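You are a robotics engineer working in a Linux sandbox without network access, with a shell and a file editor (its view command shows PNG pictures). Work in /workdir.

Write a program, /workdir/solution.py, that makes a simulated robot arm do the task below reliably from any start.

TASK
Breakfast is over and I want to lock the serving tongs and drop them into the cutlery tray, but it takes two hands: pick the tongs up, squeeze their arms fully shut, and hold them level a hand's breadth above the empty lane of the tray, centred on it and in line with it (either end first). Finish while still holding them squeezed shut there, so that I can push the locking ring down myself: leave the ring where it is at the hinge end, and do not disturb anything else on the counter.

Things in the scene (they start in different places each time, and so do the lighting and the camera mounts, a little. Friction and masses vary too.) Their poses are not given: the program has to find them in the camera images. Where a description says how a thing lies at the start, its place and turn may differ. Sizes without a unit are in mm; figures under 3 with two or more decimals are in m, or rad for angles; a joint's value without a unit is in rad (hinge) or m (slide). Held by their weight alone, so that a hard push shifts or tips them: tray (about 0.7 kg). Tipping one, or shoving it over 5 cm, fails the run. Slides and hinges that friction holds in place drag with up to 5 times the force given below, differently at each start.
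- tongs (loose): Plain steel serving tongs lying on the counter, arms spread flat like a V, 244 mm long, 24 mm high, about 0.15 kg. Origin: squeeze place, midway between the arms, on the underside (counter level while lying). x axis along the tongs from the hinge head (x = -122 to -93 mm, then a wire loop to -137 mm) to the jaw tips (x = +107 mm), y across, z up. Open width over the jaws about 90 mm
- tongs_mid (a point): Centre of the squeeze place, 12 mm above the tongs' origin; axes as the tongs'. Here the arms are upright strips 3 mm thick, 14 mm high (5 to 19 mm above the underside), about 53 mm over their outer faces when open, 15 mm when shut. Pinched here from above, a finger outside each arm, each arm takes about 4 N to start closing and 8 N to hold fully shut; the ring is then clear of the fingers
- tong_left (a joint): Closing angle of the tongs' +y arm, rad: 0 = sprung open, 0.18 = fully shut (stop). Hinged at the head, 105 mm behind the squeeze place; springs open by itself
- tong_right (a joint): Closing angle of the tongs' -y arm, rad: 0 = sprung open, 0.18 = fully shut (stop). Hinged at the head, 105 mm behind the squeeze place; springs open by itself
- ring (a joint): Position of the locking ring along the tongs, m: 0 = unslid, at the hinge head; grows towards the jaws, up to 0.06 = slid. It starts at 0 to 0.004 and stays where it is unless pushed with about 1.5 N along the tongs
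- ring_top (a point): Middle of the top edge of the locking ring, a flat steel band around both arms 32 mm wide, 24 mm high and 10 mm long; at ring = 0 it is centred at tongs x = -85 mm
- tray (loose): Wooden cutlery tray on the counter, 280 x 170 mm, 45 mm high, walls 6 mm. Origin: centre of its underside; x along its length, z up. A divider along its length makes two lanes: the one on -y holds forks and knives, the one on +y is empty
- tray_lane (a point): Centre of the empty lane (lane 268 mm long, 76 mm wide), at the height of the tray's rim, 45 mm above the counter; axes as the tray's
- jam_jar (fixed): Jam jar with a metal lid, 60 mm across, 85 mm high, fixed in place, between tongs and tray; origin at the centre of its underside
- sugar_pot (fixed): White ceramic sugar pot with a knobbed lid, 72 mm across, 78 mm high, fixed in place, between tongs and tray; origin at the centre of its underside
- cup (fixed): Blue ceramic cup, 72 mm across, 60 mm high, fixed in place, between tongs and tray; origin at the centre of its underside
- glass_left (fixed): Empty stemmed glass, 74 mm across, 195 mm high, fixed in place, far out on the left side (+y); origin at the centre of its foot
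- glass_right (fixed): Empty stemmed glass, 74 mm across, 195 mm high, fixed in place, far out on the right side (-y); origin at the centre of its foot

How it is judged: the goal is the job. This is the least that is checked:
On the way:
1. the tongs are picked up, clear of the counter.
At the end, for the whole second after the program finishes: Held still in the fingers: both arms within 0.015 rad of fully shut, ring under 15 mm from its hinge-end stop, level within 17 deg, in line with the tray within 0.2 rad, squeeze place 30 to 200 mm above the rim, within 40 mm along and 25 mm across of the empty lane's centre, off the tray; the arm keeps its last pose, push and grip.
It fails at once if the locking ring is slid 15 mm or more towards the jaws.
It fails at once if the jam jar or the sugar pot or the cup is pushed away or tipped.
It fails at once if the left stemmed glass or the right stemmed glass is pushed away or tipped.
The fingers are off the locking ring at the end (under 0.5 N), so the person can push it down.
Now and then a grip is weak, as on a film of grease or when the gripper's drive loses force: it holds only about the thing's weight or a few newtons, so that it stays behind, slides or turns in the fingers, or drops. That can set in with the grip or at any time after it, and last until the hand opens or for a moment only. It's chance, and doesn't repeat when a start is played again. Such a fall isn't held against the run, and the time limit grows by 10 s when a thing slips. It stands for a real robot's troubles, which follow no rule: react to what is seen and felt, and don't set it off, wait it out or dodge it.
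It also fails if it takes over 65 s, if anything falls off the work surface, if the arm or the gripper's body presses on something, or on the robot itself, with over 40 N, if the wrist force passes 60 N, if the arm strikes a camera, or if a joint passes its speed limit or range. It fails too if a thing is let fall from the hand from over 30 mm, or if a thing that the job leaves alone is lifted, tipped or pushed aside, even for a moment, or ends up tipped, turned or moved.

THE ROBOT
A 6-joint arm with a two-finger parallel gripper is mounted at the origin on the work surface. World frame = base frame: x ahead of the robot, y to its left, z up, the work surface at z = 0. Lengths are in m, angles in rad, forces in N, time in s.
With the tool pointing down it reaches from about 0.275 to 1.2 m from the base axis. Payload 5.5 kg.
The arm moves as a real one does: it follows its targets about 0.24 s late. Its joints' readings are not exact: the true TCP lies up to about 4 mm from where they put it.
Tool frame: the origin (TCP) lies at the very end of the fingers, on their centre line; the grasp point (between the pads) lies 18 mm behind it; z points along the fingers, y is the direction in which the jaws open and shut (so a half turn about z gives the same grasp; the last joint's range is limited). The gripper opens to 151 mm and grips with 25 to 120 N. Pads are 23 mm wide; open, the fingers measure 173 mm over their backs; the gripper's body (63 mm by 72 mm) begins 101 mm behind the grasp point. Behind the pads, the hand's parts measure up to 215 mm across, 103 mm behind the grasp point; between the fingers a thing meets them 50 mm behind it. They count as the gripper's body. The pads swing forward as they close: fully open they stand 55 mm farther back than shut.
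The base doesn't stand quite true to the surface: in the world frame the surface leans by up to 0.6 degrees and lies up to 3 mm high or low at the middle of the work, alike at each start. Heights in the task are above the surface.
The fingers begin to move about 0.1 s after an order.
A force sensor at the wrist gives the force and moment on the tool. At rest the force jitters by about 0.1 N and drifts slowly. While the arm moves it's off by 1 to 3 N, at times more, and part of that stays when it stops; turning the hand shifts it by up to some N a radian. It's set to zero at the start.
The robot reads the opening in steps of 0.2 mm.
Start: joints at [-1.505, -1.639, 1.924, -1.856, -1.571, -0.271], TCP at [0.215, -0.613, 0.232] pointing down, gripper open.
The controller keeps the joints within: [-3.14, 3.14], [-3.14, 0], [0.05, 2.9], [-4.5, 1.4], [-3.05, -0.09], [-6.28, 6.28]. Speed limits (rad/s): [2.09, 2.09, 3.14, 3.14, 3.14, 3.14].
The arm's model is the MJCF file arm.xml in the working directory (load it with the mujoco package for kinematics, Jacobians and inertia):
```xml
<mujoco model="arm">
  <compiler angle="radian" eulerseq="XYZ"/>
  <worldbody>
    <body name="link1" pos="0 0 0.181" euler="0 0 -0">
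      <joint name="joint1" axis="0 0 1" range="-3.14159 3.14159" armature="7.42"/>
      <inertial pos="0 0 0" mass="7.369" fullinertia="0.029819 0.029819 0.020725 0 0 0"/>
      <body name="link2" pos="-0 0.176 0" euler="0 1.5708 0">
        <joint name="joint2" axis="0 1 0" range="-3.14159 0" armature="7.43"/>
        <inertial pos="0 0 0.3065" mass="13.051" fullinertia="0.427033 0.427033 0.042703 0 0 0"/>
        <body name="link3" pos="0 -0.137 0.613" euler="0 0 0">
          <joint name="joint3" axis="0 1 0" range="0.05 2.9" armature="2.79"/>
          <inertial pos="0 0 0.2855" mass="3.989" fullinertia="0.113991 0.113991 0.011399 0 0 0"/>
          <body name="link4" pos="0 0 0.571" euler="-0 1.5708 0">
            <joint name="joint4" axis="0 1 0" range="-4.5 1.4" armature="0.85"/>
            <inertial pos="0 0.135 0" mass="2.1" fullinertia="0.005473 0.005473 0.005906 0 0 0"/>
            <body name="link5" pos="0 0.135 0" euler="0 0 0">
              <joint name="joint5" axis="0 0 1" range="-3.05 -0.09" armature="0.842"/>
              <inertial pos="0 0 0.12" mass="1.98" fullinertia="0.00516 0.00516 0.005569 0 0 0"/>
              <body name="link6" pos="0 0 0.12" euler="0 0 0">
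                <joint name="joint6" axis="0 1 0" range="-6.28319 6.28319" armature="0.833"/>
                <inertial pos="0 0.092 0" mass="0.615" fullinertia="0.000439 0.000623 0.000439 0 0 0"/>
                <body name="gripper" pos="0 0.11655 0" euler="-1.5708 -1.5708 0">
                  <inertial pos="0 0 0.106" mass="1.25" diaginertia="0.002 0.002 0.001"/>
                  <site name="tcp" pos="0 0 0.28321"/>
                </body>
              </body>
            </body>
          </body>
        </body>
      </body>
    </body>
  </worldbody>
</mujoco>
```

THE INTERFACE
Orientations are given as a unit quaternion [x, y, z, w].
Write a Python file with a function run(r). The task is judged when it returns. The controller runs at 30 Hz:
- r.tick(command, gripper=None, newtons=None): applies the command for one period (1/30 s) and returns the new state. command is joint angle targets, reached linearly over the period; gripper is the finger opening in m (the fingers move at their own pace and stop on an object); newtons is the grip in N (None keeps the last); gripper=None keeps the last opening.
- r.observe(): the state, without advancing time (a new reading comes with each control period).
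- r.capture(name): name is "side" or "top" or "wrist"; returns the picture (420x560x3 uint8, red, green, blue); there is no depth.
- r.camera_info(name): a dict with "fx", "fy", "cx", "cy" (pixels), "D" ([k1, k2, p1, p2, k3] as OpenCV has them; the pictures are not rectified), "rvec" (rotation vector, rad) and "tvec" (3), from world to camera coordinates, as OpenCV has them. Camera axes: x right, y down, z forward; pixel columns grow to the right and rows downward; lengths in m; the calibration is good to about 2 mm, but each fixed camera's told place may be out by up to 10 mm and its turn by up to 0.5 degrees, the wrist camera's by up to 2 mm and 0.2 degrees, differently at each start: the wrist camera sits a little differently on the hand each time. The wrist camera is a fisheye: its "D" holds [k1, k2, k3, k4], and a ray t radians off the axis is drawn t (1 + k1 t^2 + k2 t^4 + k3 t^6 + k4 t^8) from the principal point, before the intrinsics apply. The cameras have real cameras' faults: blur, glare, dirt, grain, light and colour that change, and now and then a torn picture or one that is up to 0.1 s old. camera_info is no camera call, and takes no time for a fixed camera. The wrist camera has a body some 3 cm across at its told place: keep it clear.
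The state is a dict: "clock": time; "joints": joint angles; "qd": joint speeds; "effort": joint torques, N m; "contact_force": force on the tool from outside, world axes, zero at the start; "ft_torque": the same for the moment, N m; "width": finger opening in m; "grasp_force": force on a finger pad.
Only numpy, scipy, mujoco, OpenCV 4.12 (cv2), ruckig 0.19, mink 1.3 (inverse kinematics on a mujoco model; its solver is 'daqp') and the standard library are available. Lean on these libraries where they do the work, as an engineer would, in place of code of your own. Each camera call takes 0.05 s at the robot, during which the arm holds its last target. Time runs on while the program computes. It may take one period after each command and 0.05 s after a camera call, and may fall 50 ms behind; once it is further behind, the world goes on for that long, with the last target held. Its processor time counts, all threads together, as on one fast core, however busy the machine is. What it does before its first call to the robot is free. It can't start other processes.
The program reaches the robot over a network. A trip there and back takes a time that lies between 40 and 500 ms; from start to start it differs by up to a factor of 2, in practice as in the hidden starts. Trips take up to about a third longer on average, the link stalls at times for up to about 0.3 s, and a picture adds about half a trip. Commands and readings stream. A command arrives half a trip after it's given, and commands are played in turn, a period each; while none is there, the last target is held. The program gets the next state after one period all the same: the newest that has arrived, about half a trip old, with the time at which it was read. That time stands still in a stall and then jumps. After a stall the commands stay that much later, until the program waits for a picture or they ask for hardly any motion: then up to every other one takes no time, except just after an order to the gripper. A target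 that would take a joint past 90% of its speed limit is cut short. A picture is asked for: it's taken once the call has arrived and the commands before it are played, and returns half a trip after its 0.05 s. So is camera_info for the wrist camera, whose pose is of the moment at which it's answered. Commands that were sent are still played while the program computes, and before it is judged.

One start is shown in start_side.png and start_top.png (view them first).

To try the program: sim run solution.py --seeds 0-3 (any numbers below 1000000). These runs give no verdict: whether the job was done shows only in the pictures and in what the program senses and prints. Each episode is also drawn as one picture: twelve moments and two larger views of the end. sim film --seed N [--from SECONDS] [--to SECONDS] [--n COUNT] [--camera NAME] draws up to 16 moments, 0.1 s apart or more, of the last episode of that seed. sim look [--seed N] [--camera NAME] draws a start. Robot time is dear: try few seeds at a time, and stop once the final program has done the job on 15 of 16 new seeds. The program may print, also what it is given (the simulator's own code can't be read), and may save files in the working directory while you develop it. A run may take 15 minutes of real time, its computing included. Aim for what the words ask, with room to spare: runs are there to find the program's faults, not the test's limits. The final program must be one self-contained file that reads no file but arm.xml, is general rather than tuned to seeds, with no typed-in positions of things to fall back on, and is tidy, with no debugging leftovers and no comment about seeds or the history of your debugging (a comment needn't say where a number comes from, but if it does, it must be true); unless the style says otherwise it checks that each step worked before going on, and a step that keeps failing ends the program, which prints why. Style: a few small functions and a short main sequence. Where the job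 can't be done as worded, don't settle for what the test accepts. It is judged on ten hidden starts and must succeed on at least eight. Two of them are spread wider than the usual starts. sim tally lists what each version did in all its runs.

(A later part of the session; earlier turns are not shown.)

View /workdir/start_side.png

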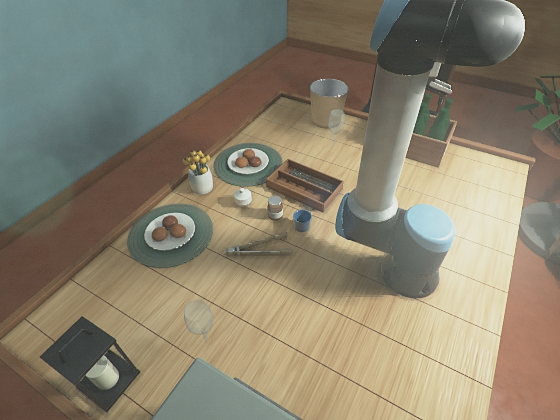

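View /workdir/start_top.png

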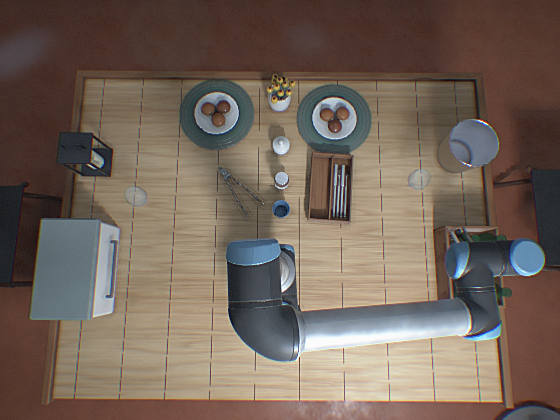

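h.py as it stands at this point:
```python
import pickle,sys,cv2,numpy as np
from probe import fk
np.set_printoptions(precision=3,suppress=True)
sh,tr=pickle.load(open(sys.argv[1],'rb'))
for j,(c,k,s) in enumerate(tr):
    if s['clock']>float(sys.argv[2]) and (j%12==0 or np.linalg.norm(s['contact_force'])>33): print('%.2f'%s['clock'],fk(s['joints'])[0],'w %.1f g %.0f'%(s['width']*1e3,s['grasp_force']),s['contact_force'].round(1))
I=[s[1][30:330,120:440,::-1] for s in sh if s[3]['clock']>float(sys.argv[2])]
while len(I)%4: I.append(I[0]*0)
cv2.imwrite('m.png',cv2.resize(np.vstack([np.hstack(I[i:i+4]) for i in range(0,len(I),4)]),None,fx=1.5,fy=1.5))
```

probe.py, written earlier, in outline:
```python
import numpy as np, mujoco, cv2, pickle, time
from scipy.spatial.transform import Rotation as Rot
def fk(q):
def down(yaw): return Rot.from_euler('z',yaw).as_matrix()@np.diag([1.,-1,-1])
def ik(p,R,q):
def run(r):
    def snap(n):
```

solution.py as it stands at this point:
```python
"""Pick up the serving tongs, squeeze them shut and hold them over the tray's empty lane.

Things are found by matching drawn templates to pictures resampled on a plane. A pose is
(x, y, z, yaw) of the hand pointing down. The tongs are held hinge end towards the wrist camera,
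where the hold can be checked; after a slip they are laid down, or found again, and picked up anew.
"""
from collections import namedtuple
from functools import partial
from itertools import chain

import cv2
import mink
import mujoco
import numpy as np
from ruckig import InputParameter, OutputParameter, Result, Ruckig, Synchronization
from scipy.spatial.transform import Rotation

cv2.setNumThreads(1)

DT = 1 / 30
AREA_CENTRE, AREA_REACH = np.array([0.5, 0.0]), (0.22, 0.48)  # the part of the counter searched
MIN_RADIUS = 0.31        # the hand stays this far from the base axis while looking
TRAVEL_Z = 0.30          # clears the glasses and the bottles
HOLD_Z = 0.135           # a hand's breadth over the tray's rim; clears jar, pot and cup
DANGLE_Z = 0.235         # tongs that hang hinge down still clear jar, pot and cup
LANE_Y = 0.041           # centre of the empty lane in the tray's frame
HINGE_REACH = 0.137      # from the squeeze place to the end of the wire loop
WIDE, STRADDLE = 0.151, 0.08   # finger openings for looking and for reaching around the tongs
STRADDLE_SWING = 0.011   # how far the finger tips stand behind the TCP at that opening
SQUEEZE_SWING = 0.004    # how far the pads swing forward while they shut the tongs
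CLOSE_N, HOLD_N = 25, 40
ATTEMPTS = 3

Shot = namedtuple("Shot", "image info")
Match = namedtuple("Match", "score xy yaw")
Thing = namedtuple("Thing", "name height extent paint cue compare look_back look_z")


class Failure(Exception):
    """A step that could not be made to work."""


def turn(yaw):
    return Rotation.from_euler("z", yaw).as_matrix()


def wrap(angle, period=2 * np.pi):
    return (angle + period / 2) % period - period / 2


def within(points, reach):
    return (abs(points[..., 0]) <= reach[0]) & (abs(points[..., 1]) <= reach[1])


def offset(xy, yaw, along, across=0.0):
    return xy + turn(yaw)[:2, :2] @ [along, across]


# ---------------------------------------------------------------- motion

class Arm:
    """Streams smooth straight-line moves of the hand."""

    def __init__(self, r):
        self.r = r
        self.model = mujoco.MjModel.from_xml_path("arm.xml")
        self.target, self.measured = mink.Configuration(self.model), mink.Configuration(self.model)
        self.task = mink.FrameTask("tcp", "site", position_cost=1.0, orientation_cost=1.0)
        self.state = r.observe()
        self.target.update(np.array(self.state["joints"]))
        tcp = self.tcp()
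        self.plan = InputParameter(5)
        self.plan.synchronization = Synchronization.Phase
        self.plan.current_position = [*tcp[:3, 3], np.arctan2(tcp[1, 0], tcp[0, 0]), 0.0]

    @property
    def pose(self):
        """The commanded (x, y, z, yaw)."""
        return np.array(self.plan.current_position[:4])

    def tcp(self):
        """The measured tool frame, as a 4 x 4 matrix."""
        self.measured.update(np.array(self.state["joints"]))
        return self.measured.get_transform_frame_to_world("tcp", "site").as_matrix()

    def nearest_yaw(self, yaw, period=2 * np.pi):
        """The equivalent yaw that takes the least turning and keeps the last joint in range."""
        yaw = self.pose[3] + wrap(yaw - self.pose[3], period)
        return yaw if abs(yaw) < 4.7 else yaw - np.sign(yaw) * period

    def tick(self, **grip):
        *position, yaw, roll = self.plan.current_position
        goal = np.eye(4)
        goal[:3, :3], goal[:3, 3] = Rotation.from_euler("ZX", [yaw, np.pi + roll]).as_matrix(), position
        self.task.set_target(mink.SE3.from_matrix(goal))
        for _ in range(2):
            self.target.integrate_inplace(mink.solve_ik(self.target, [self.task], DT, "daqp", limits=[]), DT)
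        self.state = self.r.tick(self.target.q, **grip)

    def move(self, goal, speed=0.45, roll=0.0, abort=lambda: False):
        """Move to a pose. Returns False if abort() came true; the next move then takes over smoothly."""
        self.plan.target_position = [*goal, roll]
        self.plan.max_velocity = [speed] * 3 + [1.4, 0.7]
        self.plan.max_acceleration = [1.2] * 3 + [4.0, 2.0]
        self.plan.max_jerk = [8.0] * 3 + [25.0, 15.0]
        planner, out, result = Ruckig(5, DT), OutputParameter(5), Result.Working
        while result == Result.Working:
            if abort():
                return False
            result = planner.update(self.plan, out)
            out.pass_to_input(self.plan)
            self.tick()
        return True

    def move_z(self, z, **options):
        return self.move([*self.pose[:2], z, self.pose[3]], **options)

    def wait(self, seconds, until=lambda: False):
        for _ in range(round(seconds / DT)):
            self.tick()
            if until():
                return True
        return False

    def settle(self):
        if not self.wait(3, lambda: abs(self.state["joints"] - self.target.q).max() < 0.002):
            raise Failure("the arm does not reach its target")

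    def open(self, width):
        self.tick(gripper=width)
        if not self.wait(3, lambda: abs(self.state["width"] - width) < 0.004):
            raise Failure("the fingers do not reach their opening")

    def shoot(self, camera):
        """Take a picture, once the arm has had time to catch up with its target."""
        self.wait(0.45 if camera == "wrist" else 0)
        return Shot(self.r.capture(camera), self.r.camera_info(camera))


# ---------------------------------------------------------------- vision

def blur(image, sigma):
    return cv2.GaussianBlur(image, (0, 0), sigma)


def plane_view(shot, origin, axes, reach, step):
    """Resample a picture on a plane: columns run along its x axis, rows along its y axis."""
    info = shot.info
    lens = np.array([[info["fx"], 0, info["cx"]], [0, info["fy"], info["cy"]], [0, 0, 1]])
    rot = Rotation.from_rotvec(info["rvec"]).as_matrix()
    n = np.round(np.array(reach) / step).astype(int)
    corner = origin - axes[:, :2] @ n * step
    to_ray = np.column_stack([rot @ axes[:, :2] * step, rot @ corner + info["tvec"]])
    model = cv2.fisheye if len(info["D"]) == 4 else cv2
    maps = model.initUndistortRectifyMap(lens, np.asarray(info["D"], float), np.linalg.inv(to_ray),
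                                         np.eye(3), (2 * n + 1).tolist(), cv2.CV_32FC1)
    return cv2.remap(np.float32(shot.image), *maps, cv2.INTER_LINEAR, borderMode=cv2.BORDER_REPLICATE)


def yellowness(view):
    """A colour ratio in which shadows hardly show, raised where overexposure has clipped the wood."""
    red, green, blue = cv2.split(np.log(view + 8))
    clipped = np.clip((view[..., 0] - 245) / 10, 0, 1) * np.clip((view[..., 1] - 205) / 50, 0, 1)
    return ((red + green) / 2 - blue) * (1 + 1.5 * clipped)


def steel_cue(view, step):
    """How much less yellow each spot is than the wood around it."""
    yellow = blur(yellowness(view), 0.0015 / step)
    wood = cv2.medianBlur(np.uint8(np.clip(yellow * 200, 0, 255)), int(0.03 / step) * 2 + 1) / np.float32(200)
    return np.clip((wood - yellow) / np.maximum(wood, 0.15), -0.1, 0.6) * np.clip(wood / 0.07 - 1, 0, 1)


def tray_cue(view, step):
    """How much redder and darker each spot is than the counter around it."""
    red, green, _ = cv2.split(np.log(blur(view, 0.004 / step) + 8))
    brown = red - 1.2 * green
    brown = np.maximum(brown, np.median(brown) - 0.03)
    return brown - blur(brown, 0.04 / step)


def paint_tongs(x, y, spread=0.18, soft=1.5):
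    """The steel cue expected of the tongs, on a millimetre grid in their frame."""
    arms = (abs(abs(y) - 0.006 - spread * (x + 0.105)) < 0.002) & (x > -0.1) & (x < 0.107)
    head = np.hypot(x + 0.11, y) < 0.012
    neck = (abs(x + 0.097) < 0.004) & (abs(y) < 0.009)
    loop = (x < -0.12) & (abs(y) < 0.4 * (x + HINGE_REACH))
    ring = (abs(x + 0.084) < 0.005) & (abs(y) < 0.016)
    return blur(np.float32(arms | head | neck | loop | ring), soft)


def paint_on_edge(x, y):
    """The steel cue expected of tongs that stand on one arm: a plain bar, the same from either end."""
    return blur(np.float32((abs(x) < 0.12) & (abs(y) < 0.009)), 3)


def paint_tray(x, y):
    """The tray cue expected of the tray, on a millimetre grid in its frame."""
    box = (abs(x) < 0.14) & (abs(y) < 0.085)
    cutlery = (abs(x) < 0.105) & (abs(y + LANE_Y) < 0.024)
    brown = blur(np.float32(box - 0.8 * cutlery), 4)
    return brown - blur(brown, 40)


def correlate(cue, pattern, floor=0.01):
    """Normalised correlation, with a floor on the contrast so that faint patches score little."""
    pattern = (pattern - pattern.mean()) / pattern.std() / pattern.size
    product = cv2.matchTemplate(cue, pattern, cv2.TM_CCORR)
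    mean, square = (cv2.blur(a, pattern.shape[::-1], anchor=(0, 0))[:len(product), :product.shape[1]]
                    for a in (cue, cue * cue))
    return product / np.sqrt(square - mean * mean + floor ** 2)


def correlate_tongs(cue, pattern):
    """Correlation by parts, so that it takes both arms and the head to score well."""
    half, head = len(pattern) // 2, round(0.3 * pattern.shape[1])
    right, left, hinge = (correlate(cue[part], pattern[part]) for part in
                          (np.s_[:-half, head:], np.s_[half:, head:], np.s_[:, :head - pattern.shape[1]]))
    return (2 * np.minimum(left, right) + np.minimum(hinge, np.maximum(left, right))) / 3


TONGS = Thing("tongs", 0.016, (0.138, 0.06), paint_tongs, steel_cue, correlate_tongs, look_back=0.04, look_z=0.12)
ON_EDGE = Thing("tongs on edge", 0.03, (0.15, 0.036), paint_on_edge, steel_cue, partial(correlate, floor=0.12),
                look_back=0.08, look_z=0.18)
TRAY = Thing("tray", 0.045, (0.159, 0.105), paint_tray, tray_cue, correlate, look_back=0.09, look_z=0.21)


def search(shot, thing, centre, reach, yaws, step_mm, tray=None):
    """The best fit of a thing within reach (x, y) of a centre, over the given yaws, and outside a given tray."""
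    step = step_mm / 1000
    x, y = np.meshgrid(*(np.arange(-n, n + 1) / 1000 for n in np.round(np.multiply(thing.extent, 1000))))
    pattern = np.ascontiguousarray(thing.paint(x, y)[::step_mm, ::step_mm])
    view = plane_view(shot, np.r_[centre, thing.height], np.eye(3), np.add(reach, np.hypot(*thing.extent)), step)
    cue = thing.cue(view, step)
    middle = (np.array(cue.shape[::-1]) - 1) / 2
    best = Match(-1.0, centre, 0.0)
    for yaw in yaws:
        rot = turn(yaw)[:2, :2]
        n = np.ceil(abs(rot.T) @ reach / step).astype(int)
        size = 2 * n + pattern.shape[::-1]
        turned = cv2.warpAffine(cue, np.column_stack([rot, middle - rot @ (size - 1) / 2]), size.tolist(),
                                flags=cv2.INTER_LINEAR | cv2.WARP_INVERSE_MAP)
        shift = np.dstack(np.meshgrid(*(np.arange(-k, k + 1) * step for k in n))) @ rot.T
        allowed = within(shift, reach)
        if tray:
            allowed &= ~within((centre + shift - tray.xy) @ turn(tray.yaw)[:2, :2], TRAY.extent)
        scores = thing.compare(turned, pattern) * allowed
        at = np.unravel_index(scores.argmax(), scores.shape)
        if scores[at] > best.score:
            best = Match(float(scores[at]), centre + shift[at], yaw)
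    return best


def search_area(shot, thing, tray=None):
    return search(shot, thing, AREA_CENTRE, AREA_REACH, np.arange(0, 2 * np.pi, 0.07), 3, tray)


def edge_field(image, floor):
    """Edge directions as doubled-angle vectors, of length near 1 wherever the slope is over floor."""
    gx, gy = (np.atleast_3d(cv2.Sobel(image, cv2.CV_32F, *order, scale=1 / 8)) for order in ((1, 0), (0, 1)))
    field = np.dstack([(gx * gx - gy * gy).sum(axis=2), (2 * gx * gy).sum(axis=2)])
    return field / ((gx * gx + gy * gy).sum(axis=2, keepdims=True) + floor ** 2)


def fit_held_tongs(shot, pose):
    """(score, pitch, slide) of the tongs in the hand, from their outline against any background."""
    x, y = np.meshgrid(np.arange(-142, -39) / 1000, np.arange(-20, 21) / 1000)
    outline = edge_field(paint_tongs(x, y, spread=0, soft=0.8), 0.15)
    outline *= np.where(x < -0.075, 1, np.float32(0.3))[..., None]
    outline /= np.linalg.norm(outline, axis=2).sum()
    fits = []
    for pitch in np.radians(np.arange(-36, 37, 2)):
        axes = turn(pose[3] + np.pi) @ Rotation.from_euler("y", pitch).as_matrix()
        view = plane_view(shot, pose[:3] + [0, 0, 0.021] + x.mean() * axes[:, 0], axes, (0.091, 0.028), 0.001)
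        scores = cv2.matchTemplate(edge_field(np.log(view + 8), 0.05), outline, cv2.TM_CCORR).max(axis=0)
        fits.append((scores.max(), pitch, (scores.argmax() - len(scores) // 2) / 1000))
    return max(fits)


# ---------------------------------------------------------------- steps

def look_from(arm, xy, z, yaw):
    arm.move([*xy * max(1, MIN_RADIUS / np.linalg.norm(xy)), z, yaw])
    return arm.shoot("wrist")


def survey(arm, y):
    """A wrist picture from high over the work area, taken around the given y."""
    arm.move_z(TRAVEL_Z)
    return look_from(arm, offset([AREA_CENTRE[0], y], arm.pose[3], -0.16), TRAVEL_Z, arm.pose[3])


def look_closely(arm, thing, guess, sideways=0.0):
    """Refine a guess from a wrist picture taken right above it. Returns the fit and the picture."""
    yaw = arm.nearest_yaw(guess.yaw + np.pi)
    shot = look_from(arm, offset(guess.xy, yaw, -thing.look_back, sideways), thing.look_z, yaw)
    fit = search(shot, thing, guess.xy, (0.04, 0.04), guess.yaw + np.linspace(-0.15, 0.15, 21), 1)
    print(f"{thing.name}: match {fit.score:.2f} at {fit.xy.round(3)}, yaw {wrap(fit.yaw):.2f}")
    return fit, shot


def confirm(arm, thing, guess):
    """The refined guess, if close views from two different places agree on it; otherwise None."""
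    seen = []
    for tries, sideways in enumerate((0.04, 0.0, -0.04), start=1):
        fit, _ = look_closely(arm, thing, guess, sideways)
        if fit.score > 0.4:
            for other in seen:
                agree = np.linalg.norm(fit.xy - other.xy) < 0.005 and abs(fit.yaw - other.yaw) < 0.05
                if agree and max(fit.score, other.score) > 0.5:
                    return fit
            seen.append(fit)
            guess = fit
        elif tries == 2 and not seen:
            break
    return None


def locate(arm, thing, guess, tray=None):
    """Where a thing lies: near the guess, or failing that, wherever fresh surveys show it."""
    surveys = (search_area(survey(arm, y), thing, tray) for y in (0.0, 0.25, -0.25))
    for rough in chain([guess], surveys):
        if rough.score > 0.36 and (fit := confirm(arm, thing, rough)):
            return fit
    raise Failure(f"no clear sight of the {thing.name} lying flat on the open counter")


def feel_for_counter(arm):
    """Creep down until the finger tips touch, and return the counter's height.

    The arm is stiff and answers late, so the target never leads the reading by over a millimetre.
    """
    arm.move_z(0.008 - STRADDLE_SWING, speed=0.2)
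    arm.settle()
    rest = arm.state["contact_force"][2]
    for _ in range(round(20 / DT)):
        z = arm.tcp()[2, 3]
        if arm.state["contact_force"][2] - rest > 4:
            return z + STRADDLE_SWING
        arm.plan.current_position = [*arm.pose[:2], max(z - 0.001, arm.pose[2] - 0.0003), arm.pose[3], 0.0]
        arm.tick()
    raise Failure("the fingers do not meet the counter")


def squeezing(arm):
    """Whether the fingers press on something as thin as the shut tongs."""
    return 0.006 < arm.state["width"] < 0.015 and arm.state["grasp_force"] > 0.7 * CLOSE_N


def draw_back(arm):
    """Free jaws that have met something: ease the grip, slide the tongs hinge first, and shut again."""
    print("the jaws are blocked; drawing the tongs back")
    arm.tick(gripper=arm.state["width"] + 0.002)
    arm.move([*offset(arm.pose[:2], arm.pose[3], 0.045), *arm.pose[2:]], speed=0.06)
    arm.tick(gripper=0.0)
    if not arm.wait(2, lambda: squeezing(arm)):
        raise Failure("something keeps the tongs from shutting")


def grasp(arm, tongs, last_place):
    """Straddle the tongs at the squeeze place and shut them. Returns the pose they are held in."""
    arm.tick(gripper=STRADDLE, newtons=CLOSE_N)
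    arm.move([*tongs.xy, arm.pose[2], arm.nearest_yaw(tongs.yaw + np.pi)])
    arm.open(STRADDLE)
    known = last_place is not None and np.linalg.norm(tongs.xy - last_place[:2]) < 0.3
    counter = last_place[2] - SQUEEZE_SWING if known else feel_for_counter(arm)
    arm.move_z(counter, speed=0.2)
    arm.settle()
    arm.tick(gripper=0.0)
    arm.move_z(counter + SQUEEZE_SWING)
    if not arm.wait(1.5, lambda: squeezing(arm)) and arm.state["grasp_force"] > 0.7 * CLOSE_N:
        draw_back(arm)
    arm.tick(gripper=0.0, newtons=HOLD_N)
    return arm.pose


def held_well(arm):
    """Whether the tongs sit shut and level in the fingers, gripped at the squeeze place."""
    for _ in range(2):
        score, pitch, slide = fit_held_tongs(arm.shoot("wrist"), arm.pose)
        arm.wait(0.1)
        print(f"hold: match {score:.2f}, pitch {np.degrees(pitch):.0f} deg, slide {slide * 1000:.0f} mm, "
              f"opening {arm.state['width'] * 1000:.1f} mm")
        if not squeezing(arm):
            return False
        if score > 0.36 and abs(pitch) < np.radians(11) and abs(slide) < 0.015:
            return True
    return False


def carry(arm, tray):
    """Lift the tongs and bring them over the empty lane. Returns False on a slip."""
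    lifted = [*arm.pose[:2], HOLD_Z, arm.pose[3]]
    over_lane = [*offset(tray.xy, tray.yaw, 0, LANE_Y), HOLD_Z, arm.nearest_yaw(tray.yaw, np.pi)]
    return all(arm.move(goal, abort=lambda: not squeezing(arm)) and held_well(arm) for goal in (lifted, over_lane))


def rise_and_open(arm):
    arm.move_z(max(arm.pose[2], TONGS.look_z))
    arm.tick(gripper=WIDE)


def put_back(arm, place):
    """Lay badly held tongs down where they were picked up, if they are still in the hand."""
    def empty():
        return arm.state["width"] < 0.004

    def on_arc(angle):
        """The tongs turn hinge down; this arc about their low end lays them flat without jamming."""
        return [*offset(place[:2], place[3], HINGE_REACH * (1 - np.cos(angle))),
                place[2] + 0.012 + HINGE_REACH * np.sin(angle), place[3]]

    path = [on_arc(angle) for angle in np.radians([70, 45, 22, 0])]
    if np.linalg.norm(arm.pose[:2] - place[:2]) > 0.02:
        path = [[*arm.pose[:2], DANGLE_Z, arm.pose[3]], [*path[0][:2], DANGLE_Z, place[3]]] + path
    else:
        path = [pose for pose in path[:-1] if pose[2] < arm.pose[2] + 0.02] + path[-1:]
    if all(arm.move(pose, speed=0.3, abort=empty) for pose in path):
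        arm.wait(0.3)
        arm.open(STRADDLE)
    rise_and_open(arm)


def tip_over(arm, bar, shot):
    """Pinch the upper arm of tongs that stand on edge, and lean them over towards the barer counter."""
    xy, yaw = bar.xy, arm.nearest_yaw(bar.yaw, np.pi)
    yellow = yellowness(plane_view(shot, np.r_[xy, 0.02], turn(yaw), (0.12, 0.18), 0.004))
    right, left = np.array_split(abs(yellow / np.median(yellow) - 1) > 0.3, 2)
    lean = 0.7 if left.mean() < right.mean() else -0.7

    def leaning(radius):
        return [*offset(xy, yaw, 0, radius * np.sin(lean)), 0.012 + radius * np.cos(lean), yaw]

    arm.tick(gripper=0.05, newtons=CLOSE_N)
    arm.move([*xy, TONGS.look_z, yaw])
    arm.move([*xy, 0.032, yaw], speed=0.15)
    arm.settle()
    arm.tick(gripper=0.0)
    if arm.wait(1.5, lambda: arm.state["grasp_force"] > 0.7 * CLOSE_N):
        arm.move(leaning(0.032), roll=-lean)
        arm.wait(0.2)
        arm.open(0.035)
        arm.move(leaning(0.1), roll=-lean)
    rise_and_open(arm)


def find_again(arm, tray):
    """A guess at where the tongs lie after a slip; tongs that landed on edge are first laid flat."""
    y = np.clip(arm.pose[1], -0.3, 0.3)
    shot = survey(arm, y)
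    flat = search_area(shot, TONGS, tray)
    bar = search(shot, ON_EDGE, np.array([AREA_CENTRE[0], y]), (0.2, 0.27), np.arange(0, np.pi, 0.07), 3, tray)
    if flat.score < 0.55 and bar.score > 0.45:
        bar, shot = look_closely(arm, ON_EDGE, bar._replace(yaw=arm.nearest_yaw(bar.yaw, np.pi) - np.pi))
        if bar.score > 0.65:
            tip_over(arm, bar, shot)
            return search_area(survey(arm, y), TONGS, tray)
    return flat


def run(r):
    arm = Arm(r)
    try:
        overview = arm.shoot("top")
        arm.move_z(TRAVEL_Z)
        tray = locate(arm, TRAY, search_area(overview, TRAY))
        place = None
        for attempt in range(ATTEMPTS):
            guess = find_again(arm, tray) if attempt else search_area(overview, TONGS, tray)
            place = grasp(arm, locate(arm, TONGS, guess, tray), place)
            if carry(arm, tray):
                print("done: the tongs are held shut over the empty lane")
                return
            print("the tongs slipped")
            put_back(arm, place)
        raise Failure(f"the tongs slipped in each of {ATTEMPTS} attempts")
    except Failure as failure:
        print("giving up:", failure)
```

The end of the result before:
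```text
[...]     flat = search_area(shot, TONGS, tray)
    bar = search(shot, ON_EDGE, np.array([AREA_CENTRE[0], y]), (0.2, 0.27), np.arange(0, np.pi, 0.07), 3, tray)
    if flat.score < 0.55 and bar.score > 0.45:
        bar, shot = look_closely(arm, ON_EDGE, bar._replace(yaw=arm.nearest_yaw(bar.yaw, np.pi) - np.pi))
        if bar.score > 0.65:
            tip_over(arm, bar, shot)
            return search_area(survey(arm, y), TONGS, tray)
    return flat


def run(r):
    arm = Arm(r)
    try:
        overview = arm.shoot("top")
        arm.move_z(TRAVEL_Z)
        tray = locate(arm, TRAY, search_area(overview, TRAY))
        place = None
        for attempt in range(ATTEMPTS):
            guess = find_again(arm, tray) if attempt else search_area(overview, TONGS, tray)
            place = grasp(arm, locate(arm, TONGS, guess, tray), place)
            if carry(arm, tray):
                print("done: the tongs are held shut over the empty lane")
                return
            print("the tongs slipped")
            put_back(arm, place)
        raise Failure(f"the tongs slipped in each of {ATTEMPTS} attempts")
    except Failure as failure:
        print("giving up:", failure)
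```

```bash
cd /workdir; python - <<'E'
s=open('solution.py').read()
def rep(a,b):
    global s
    assert s.count(a)==1,a
    s=s.replace(a,b)
rep("CLOSE_N, HOLD_N = 25, 40\n","CLOSE_N, HOLD_N = 25, 40       # grip: gentle while shutting the tongs, firmer for carrying them\n")
rep('Thing = namedtuple(','''# height: of the plane it is matched on; extent: half size of its template; paint, cue, compare: the
# template, the image feature and the score; look_back, look_z: where the hand stands to see it well.
Thing = namedtuple(''')
rep("InputParameter(5)\n","InputParameter(5)  # x, y, z, yaw, and a roll about the hand's x axis\n")
rep("np.float32(0.3))[..., None]\n","np.float32(0.3))[..., None]  # head and ring tell more than the arms\n")
open('solution.py','w').write(s)
E
sim run solution.py --seeds 100-107 | tee fin1.txt
```

```text
seed 100: ran (33.36 s, 1.41 s of it while the program computed)
  peaks (forces smoothed over 0.04 s; joint_speed as a share of its limit): {'wrist_N': 27.8, 'joint_speed': 0.67}
  printed:
    tray: match 0.77 at [0.441 0.362], yaw 0.12
    tray: match 0.76 at [0.44  0.363], yaw 0.12
    tongs: match 0.79 at [ 0.518 -0.294], yaw 0.44
    tongs: match 0.82 at [ 0.517 -0.292], yaw 0.42
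    hold: match 0.61, pitch 0 deg, slide -2 mm, opening 11.2 mm
    hold: match 0.69, pitch 0 deg, slide -2 mm, opening 11.2 mm
    done: the tongs are held shut over the empty lane
seed 101: ran (28.33 s, 1.47 s of it while the program computed)
  peaks (forces smoothed over 0.04 s; joint_speed as a share of its limit): {'wrist_N': 30.6, 'joint_speed': 0.68}
  printed:
    tray: match 0.81 at [ 0.487 -0.278], yaw 0.42
    tray: match 0.81 at [ 0.487 -0.277], yaw 0.42
    tongs: match 0.85 at [0.485 0.191], yaw -1.40
    tongs: match 0.84 at [0.486 0.191], yaw -1.40
    hold: match 0.65, pitch 2 deg, slide -1 mm, opening 11.2 mm
    hold: match 0.63, pitch 2 deg, slide -1 mm, opening 11.2 mm
    done: the tongs are held shut over the empty lane
seed 102: ran (30.52 s, 1.48 s of it while the program computed)
  peaks (forces smoothed over 0.04 s; joint_speed as a share of its limit): {'wrist_N': 31.06, 'joint_speed': 0.65}
  printed:
    tray: match 0.80 at [0.542 0.248], yaw 0.08
    tray: match 0.81 at [0.542 0.248], yaw 0.08
    tongs: match 0.83 at [ 0.375 -0.342], yaw -2.22
    tongs: match 0.83 at [ 0.376 -0.342], yaw -2.22
    hold: match 0.58, pitch -2 deg, slide -4 mm, opening 11.2 mm
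    hold: match 0.49, pitch -4 deg, slide -4 mm, opening 11.2 mm
    done: the tongs are held shut over the empty lane
seed 103: ran (30.82 s, 1.5 s of it while the program computed)
  peaks (forces smoothed over 0.04 s; joint_speed as a share of its limit): {'wrist_N': 28.51, 'joint_speed': 0.7}
  printed:
    tray: match 0.80 at [0.46  0.311], yaw -0.14
    tray: match 0.80 at [0.46  0.311], yaw -0.14
    tongs: match 0.82 at [ 0.403 -0.394], yaw 1.66
    tongs: match 0.83 at [ 0.402 -0.392], yaw 1.64
    hold: match 0.61, pitch 0 deg, slide -3 mm, opening 11.2 mm
    hold: match 0.56, pitch -2 deg, slide -3 mm, opening 11.2 mm
    done: the tongs are held shut over the empty lane
seed 104: ran (25.94 s, 1.33 s of it while the program computed)
  peaks (forces smoothed over 0.04 s; joint_speed as a share of its limit): {'wrist_N': 32.06, 'joint_speed': 0.6}
  printed:
    tray: match 0.76 at [ 0.409 -0.265], yaw -0.02
    tray: match 0.78 at [ 0.409 -0.264], yaw -0.02
    tongs: match 0.76 at [0.502 0.192], yaw -0.47
    tongs: match 0.81 at [0.5   0.193], yaw -0.47
    hold: match 0.63, pitch -6 deg, slide -2 mm, opening 11.2 mm
    hold: match 0.59, pitch 2 deg, slide -1 mm, opening 11.2 mm
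    done: the tongs are held shut over the empty lane
seed 105: ran (28.74 s, 1.41 s of it while the program computed)
  peaks (forces smoothed over 0.04 s; joint_speed as a share of its limit): {'wrist_N': 25.36, 'joint_speed': 0.66}
  printed:
    tray: match 0.78 at [0.394 0.324], yaw 0.07
    tray: match 0.78 at [0.393 0.323], yaw 0.07
    tongs: match 0.83 at [ 0.62  -0.134], yaw -0.93
    tongs: match 0.84 at [ 0.619 -0.131], yaw -0.93
    hold: match 0.63, pitch -2 deg, slide -3 mm, opening 11.2 mm
    hold: match 0.65, pitch 0 deg, slide -3 mm, opening 11.2 mm
    done: the tongs are held shut over the empty lane
seed 106: ran (32.15 s, 1.43 s of it while the program computed)
  peaks (forces smoothed over 0.04 s; joint_speed as a share of its limit): {'wrist_N': 23.04, 'joint_speed': 0.81}
  printed:
    tray: match 0.71 at [0.409 0.245], yaw -0.58
    tray: match 0.72 at [0.406 0.242], yaw -0.57
    tongs: match 0.83 at [ 0.543 -0.333], yaw -2.57
    tongs: match 0.84 at [ 0.545 -0.333], yaw -2.59
    hold: match 0.62, pitch 0 deg, slide -2 mm, opening 11.2 mm
    hold: match 0.61, pitch -2 deg, slide -2 mm, opening 11.2 mm
    done: the tongs are held shut over the empty lane
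seed 107: ran (28.24 s, 1.45 s of it while the program computed)
  peaks (forces smoothed over 0.04 s; joint_speed as a share of its limit): {'wrist_N': 27.49, 'joint_speed': 0.58}
  printed:
    tray: match 0.86 at [0.458 0.298], yaw 0.56
    tray: match 0.84 at [0.456 0.297], yaw 0.56
    tongs: match 0.83 at [ 0.562 -0.135], yaw 0.44
    tongs: match 0.83 at [ 0.563 -0.133], yaw 0.44
    hold: match 0.61, pitch -4 deg, slide -5 mm, opening 11.2 mm
    hold: match 0.61, pitch -2 deg, slide -5 mm, opening 11.2 mm
    done: the tongs are held shut over the empty lane
seed 100 drawn, picture: /workdir/pics/film_41_100.png
seed 101 drawn, picture: /workdir/pics/film_41_101.png
seed 102 drawn, picture: /workdir/pics/film_41_102.png
seed 103 drawn, picture: /workdir/pics/film_41_103.png
seed 104 drawn, picture: /workdir/pics/film_41_104.png
seed 105 drawn, picture: /workdir/pics/film_41_105.png
seed 106 drawn, picture: /workdir/pics/film_41_106.png
seed 107 drawn, picture: /workdir/pics/film_41_107.png
8 run
```

```bash
cd /workdir; sim run solution.py --seeds 108-115 | tee fin2.txt; python - <<'E'
import re,cv2,numpy as np
fs=re.findall(r'/workdir/pics/\S+',open('fin1.txt').read()+open('fin2.txt').read()); I=[]
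for f in fs:
    im=cv2.imread(f); a=cv2.resize(im[790:970,220:370],None,fx=1.6,fy=1.6,interpolation=cv2.INTER_CUBIC); b=cv2.resize(im[480:610,990:1110],(240,260),interpolation=cv2.INTER_CUBIC)
    I.append(np.vstack([a,b]))
cv2.imwrite('m.png',np.vstack([np.hstack(I[:8]),np.hstack(I[8:])]))
E
sim tally | tail -5
```

View /workdir/m.png

```text
seed 108: ran (30.87 s, 1.44 s of it while the program computed)
  peaks (forces smoothed over 0.04 s; joint_speed as a share of its limit): {'wrist_N': 28.46, 'joint_speed': 0.59}
  printed:
    tray: match 0.84 at [0.531 0.221], yaw 0.52
    tray: match 0.84 at [0.53  0.223], yaw 0.50
    tongs: match 0.81 at [ 0.546 -0.239], yaw 0.73
    tongs: match 0.82 at [ 0.546 -0.237], yaw 0.73
    hold: match 0.60, pitch -6 deg, slide -4 mm, opening 11.2 mm
    hold: match 0.62, pitch -4 deg, slide -4 mm, opening 11.2 mm
    done: the tongs are held shut over the empty lane
seed 109: ran (29.02 s, 1.44 s of it while the program computed)
  peaks (forces smoothed over 0.04 s; joint_speed as a share of its limit): {'wrist_N': 30.98, 'joint_speed': 0.64}
  printed:
    tray: match 0.75 at [ 0.526 -0.222], yaw 0.00
    tray: match 0.80 at [ 0.526 -0.221], yaw 0.00
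    tongs: match 0.82 at [0.561 0.19 ], yaw -0.74
    tongs: match 0.82 at [0.562 0.191], yaw -0.74
    hold: match 0.54, pitch 2 deg, slide 0 mm, opening 11.2 mm
    hold: match 0.63, pitch 2 deg, slide -1 mm, opening 11.2 mm
    done: the tongs are held shut over the empty lane
seed 110: ran (28.64 s, 1.48 s of it while the program computed)
  peaks (forces smoothed over 0.04 s; joint_speed as a share of its limit): {'wrist_N': 26.11, 'joint_speed': 0.6}
  printed:
    tray: match 0.79 at [0.462 0.197], yaw 0.59
    tray: match 0.79 at [0.461 0.197], yaw 0.59
    tongs: match 0.77 at [ 0.568 -0.264], yaw -0.21
    tongs: match 0.83 at [ 0.57  -0.263], yaw -0.21
    hold: match 0.55, pitch 4 deg, slide -3 mm, opening 11.2 mm
    hold: match 0.55, pitch 4 deg, slide -4 mm, opening 11.2 mm
    done: the tongs are held shut over the empty lane
seed 111: ran (26.22 s, 1.47 s of it while the program computed)
  peaks (forces smoothed over 0.04 s; joint_speed as a share of its limit): {'wrist_N': 36.11, 'joint_speed': 0.68}
  printed:
    tray: match 0.72 at [ 0.45  -0.223], yaw 0.37
    tray: match 0.74 at [ 0.45  -0.222], yaw 0.37
    tongs: match 0.85 at [0.413 0.245], yaw 2.34
    tongs: match 0.84 at [0.412 0.244], yaw 2.32
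    hold: match 0.68, pitch -2 deg, slide -2 mm, opening 11.4 mm
    hold: match 0.64, pitch -2 deg, slide -2 mm, opening 11.4 mm
    done: the tongs are held shut over the empty lane
seed 112: ran (33.74 s, 1.45 s of it while the program computed)
  peaks (forces smoothed over 0.04 s; joint_speed as a share of its limit): {'wrist_N': 25.51, 'joint_speed': 0.76}
  printed:
    tray: match 0.76 at [0.436 0.272], yaw -0.27
    tray: match 0.77 at [0.436 0.272], yaw -0.27
    tongs: match 0.83 at [ 0.593 -0.151], yaw -2.08
    tongs: match 0.84 at [ 0.594 -0.151], yaw -2.10
    hold: match 0.58, pitch 0 deg, slide -2 mm, opening 11.2 mm
    hold: match 0.64, pitch 0 deg, slide -2 mm, opening 11.2 mm
    done: the tongs are held shut over the empty lane
seed 113: ran (27.3 s, 1.4 s of it while the program computed)
  peaks (forces smoothed over 0.04 s; joint_speed as a share of its limit): {'wrist_N': 30.28, 'joint_speed': 0.61}
  printed:
    tray: match 0.86 at [ 0.52  -0.241], yaw -0.26
    tray: match 0.85 at [ 0.519 -0.24 ], yaw -0.26
    tongs: match 0.78 at [0.495 0.238], yaw 0.94
    tongs: match 0.79 at [0.493 0.236], yaw 0.94
    hold: match 0.63, pitch -2 deg, slide 0 mm, opening 11.2 mm
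    hold: match 0.61, pitch -2 deg, slide -1 mm, opening 11.2 mm
    done: the tongs are held shut over the empty lane
seed 114: ran (28.59 s, 1.45 s of it while the program computed)
  peaks (forces smoothed over 0.04 s; joint_speed as a share of its limit): {'wrist_N': 38.09, 'joint_speed': 0.54}
  printed:
    tray: match 0.80 at [ 0.426 -0.336], yaw -0.56
    tray: match 0.82 at [ 0.427 -0.334], yaw -0.56
    tongs: match 0.83 at [0.44  0.182], yaw 2.33
    tongs: match 0.84 at [0.439 0.181], yaw 2.33
    hold: match 0.64, pitch -4 deg, slide -2 mm, opening 11.4 mm
    hold: match 0.62, pitch -2 deg, slide -1 mm, opening 11.4 mm
    done: the tongs are held shut over the empty lane
seed 115: ran (28.77 s, 1.46 s of it while the program computed)
  peaks (forces smoothed over 0.04 s; joint_speed as a share of its limit): {'wrist_N': 29.37, 'joint_speed': 0.56}
  printed:
    tray: match 0.83 at [ 0.432 -0.366], yaw -0.19
    tray: match 0.82 at [ 0.432 -0.364], yaw -0.19
    tongs: match 0.83 at [0.517 0.185], yaw -0.25
    tongs: match 0.83 at [0.516 0.184], yaw -0.25
    hold: match 0.60, pitch 2 deg, slide -1 mm, opening 11.2 mm
    hold: match 0.62, pitch 2 deg, slide -1 mm, opening 11.2 mm
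    done: the tongs are held shut over the empty lane
seed 108 drawn, picture: /workdir/pics/film_49_108.png
seed 109 drawn, picture: /workdir/pics/film_49_109.png
seed 110 drawn, picture: /workdir/pics/film_49_110.png
seed 111 drawn, picture: /workdir/pics/film_49_111.png
seed 112 drawn, picture: /workdir/pics/film_49_112.png
seed 113 drawn, picture: /workdir/pics/film_49_113.png
seed 114 drawn, picture: /workdir/pics/film_49_114.png
seed 115 drawn, picture: /workdir/pics/film_49_115.png
8 run
version 12, devi.py: 1 runs, on seeds 25; peak wrist force 29 N, highest fall 48 mm
version 13, devi.py: 1 runs, on seeds 27; peak wrist force 24 N, highest fall 62 mm
version 14, devi.py: 1 runs, on seeds 26; peak wrist force 39 N, highest fall 7 mm
version 15, devi.py: 1 runs, on seeds 25; peak wrist force 28 N, highest fall 36 mm
version 16, solution.py as it stands: 16 runs, on seeds 100-115; peak wrist force 38 N, highest fall 0 mm
```

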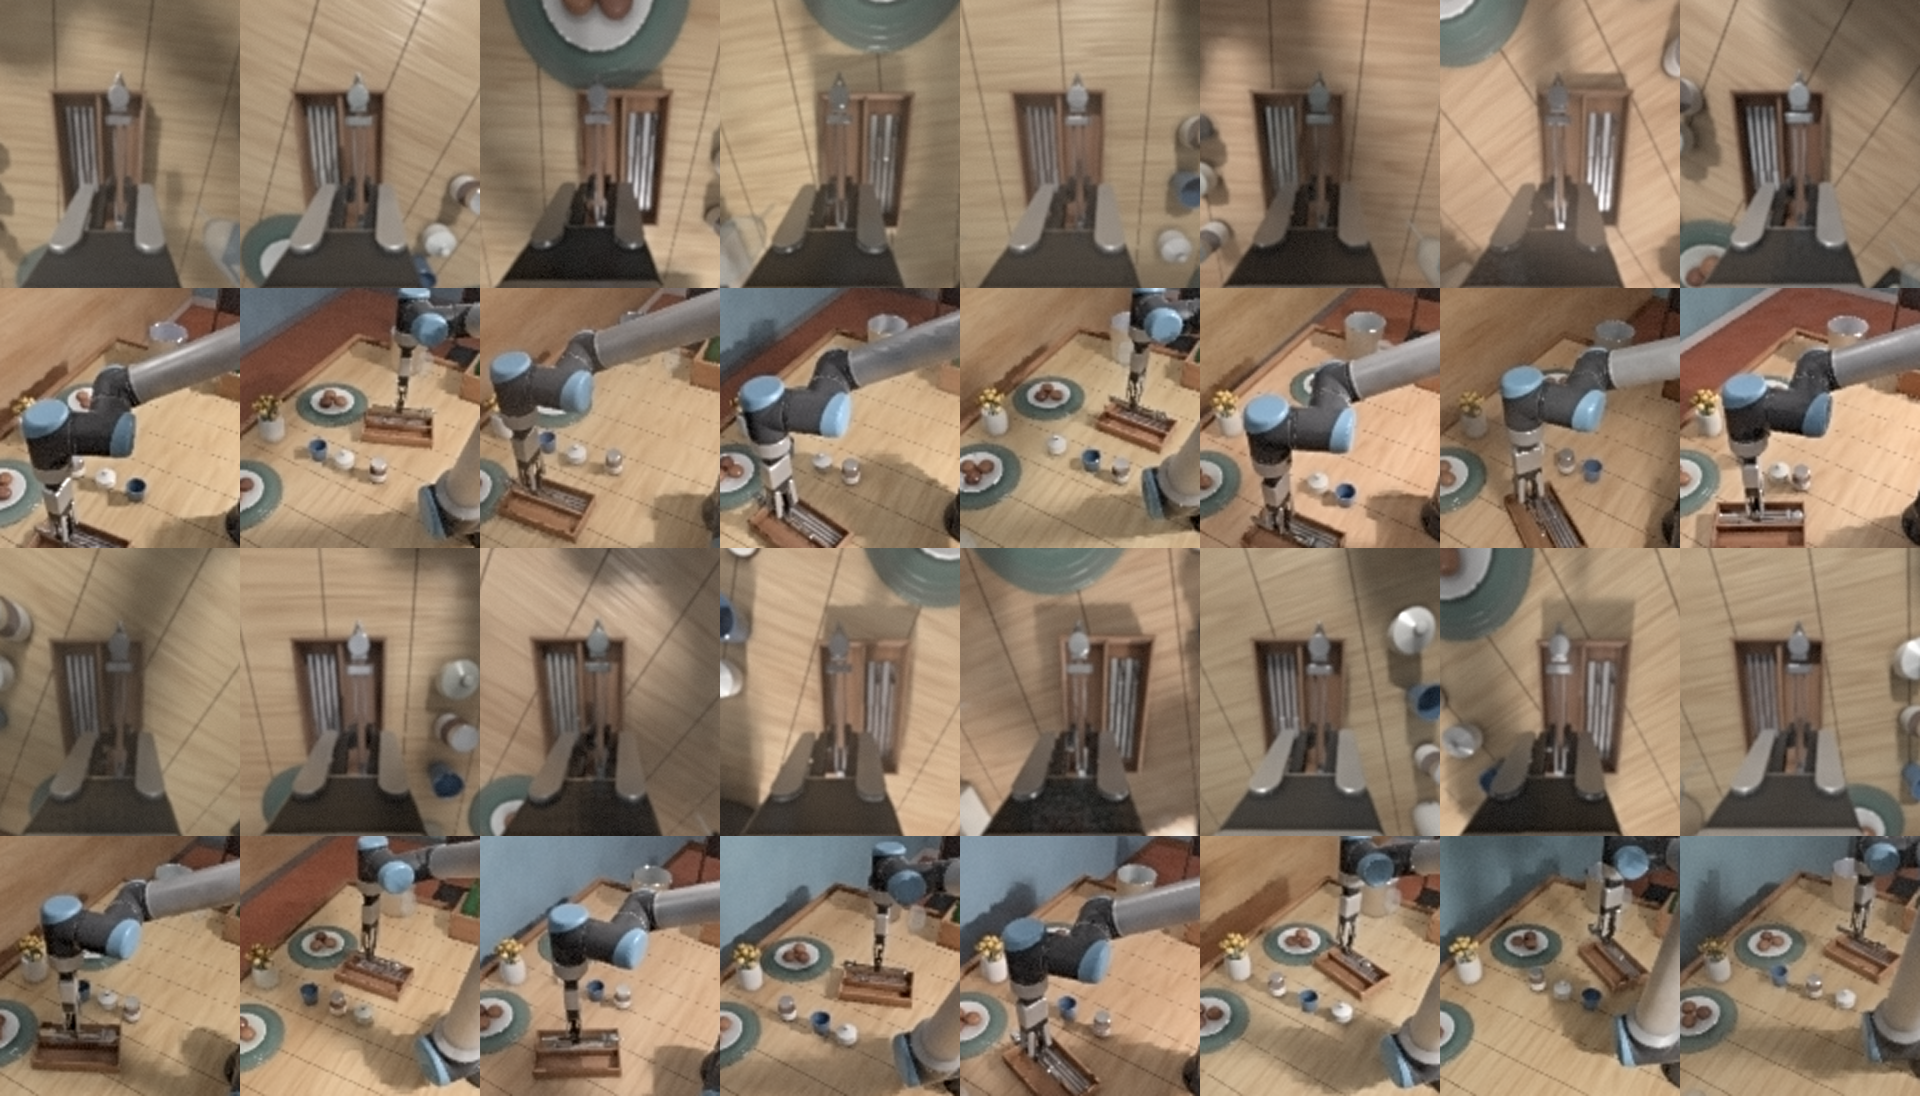

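```bash
cd /workdir; sim tally; python h.py data/inj_81384426.pkl 22 > o.txt; head -14 o.txt; python - <<'E'
import pickle
from probe import fk
for f,a,b in (('data/inj_81384426.pkl',22,30),('data/inj_79840327.pkl',27,38)):
    sh,tr=pickle.load(open(f,'rb')); print(f)
    for j,(c,k,s) in enumerate(tr):
        if a<s['clock']<b and (k or j%10==0): print('%.2f'%s['clock'],k,fk(s['joints'])[0].round(3),'w %.1f g %.0f'%(s['width']*1e3,s['grasp_force']),s['contact_force'].round(0))
E
```

```text
versions 1-4: 15 runs
version 5, dev.py: 8 runs, on seeds 13,16-22; peak wrist force 31 N, highest fall 0 mm
version 6, devi.py: 1 runs, on seeds 23; peak wrist force 28 N, highest fall 7 mm
version 7, devi.py: 1 runs, on seeds 24; peak wrist force 51 N, highest fall 35 mm
version 8, devi.py: 1 runs, on seeds 25; peak wrist force 38 N, highest fall 52 mm
version 9, devi.py: 1 runs, on seeds 26; peak wrist force 27 N, highest fall 46 mm
version 10, devi.py: 1 runs, on seeds 25; peak wrist force 28 N, highest fall 38 mm
version 11, devi.py: 1 runs, on seeds 27; peak wrist force 25 N, highest fall 37 mm
version 12, devi.py: 1 runs, on seeds 25; peak wrist force 29 N, highest fall 48 mm
version 13, devi.py: 1 runs, on seeds 27; peak wrist force 24 N, highest fall 62 mm
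version 14, devi.py: 1 runs, on seeds 26; peak wrist force 39 N, highest fall 7 mm
version 15, devi.py: 1 runs, on seeds 25; peak wrist force 28 N, highest fall 36 mm
version 16, solution.py as it stands: 16 runs, on seeds 100-115; peak wrist force 38 N, highest fall 0 mm
22.34 [0.536 0.291 0.023] w 11.2 g 40 [ 0.4  1.5 -2.9]
22.74 [0.538 0.292 0.109] w 11.2 g 40 [-0.6  3.1 -0.7]
24.07 [0.537 0.291 0.135] w 30.1 g 0 [ 0.   2.6 -0.5]
24.48 [0.538 0.291 0.135] w 0.2 g 0 [-0.6  2.9 -0.6]
24.87 [0.584 0.268 0.142] w 0.0 g 0 [-0.6  1.8 -0.7]
25.27 [0.609 0.255 0.146] w 0.0 g 0 [-0.1  2.5  0.1]
25.68 [0.608 0.255 0.175] w 63.6 g 0 [-0.8  1.7 -2. ]
26.08 [0.61  0.255 0.274] w 127.5 g 0 [0.  1.5 2.1]
26.48 [0.597 0.259 0.298] w 150.7 g 0 [2.1 1.9 0.3]
26.88 [0.48  0.298 0.301] w 150.7 g 0 [-0.7  2.1 -0.9]
27.28 [0.389 0.324 0.301] w 150.7 g 0 [-0.8  2.1  0.1]
29.21 [0.377 0.327 0.3  ] w 150.7 g 0 [ 0.   2.4 -0.1]
29.62 [0.395 0.331 0.279] w 150.7 g 0 [-2.4  1.   1.2]
30.01 [0.48  0.346 0.171] w 150.7 g 0 [ 0.7  2.7 -3.1]
data/inj_81384426.pkl
22.14 {} [0.537 0.291 0.008] w 11.4 g 40 [-0.  2. -2.]
22.48 {} [0.537 0.291 0.05 ] w 11.2 g 40 [-1.  3. -3.]
22.77 {'gripper': 0.03} [0.538 0.291 0.114] w 11.2 g 40 [-1.  3.  0.]
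22.80 {} [0.538 0.291 0.117] w 11.2 g 40 [-0.  2. -0.]
23.88 {'gripper': 0.0} [0.537 0.291 0.135] w 30.1 g 0 [ 0.  3. -0.]
24.07 {} [0.537 0.291 0.135] w 30.1 g 0 [ 0.  3. -0.]
24.41 {} [0.537 0.291 0.135] w 6.5 g 0 [0. 3. 2.]
24.75 {} [0.564 0.278 0.139] w 0.0 g 0 [-0.  2. -1.]
24.87 {'gripper': 0.151} [0.584 0.268 0.142] w 0.0 g 0 [-1.  2. -1.]
25.08 {} [0.606 0.257 0.146] w 0.0 g 0 [0. 2. 1.]
25.40 {} [0.608 0.255 0.147] w 18.3 g 0 [-0.  3. -0.]
25.75 {} [0.609 0.255 0.191] w 74.4 g 0 [-1.  2. -1.]
26.08 {} [0.61  0.255 0.274] w 127.5 g 0 [0. 2. 2.]
26.41 {} [0.604 0.257 0.297] w 150.7 g 0 [ 1.  1. -0.]
26.74 {} [0.532 0.28  0.301] w 150.7 g 0 [ 1.  3. -0.]
27.08 {} [0.419 0.316 0.301] w 150.7 g 0 [-2.  4.  2.]
28.94 {} [0.377 0.327 0.3  ] w 150.7 g 0 [ 0.  2. -0.]
29.28 {} [0.377 0.327 0.3  ] w 150.7 g 0 [-0.  3. -0.]
29.62 {} [0.395 0.331 0.279] w 150.7 g 0 [-2.  1.  1.]
29.95 {} [0.468 0.344 0.188] w 150.7 g 0 [ 1.  3. -2.]
data/inj_79840327.pkl
27.13 {} [ 0.477 -0.308  0.135] w 11.2 g 40 [-1.  0. -1.]
27.44 {} [ 0.477 -0.301  0.135] w 11.2 g 40 [-1. -1. -1.]
27.79 {} [ 0.474 -0.217  0.135] w 11.2 g 40 [ 0.  1. -3.]
27.93 {'gripper': 0.04} [ 0.473 -0.163  0.136] w 11.2 g 40 [-1. -0. -2.]
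28.12 {} [ 0.47  -0.085  0.135] w 11.2 g 40 [ 1. -1. -1.]
28.42 {'gripper': 0.0} [0.464 0.048 0.135] w 28.4 g 6 [-2.  2. -1.]
28.44 {} [0.464 0.059 0.135] w 32.2 g 6 [-1.  1. -0.]
28.78 {} [0.456 0.211 0.136] w 40.0 g 0 [-1.  1.  1.]
29.12 {} [0.451 0.329 0.153] w 0.0 g 0 [-0.  1. -1.]
29.47 {} [0.449 0.338 0.187] w 0.0 g 0 [-0.  0. -0.]
29.75 {} [0.449 0.285 0.207] w 0.0 g 0 [-0. -0.  0.]
30.07 {'gripper': 0.151} [0.448 0.265 0.208] w -0.0 g 0 [-0.  0. -0.]
30.12 {} [0.448 0.267 0.208] w 0.0 g 0 [-1.  0. -0.]
30.47 {} [0.448 0.299 0.204] w 0.0 g 0 [-0.  1.  0.]
30.79 {} [0.448 0.317 0.204] w 31.6 g 0 [-0.  0. -2.]
31.13 {} [0.449 0.32  0.256] w 86.2 g 0 [-0. -0.  2.]
31.43 {} [0.449 0.32  0.293] w 133.5 g 0 [-1.  0.  1.]
31.80 {} [0.497 0.285 0.3  ] w 150.7 g 0 [-1.  1.  1.]
32.13 {} [0.593 0.214 0.301] w 150.7 g 0 [ 0. -2. -1.]
33.92 {} [0.63  0.183 0.3  ] w 150.7 g 0 [-1. -0.  0.]
34.29 {} [0.629 0.184 0.3  ] w 150.7 g 0 [-0.  0.  0.]
34.62 {} [0.609 0.187 0.289] w 150.7 g 0 [-1.  0. -0.]
34.95 {} [0.558 0.195 0.262] w 150.7 g 0 [-0.  0. -1.]
35.28 {} [0.501 0.204 0.231] w 150.7 g 0 [-1. -1. -0.]
35.62 {} [0.441 0.214 0.198] w 150.7 g 0 [-0.  0.  0.]
35.95 {} [0.384 0.223 0.168] w 150.7 g 0 [1. 2. 1.]
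36.29 {} [0.328 0.232 0.137] w 150.7 g 0 [-0. -0. -1.]
36.62 {} [0.303 0.235 0.123] w 150.7 g 0 [-1.  1. -1.]
37.85 {} [0.297 0.236 0.12 ] w 150.7 g 0 [-0.  0. -0.]
```

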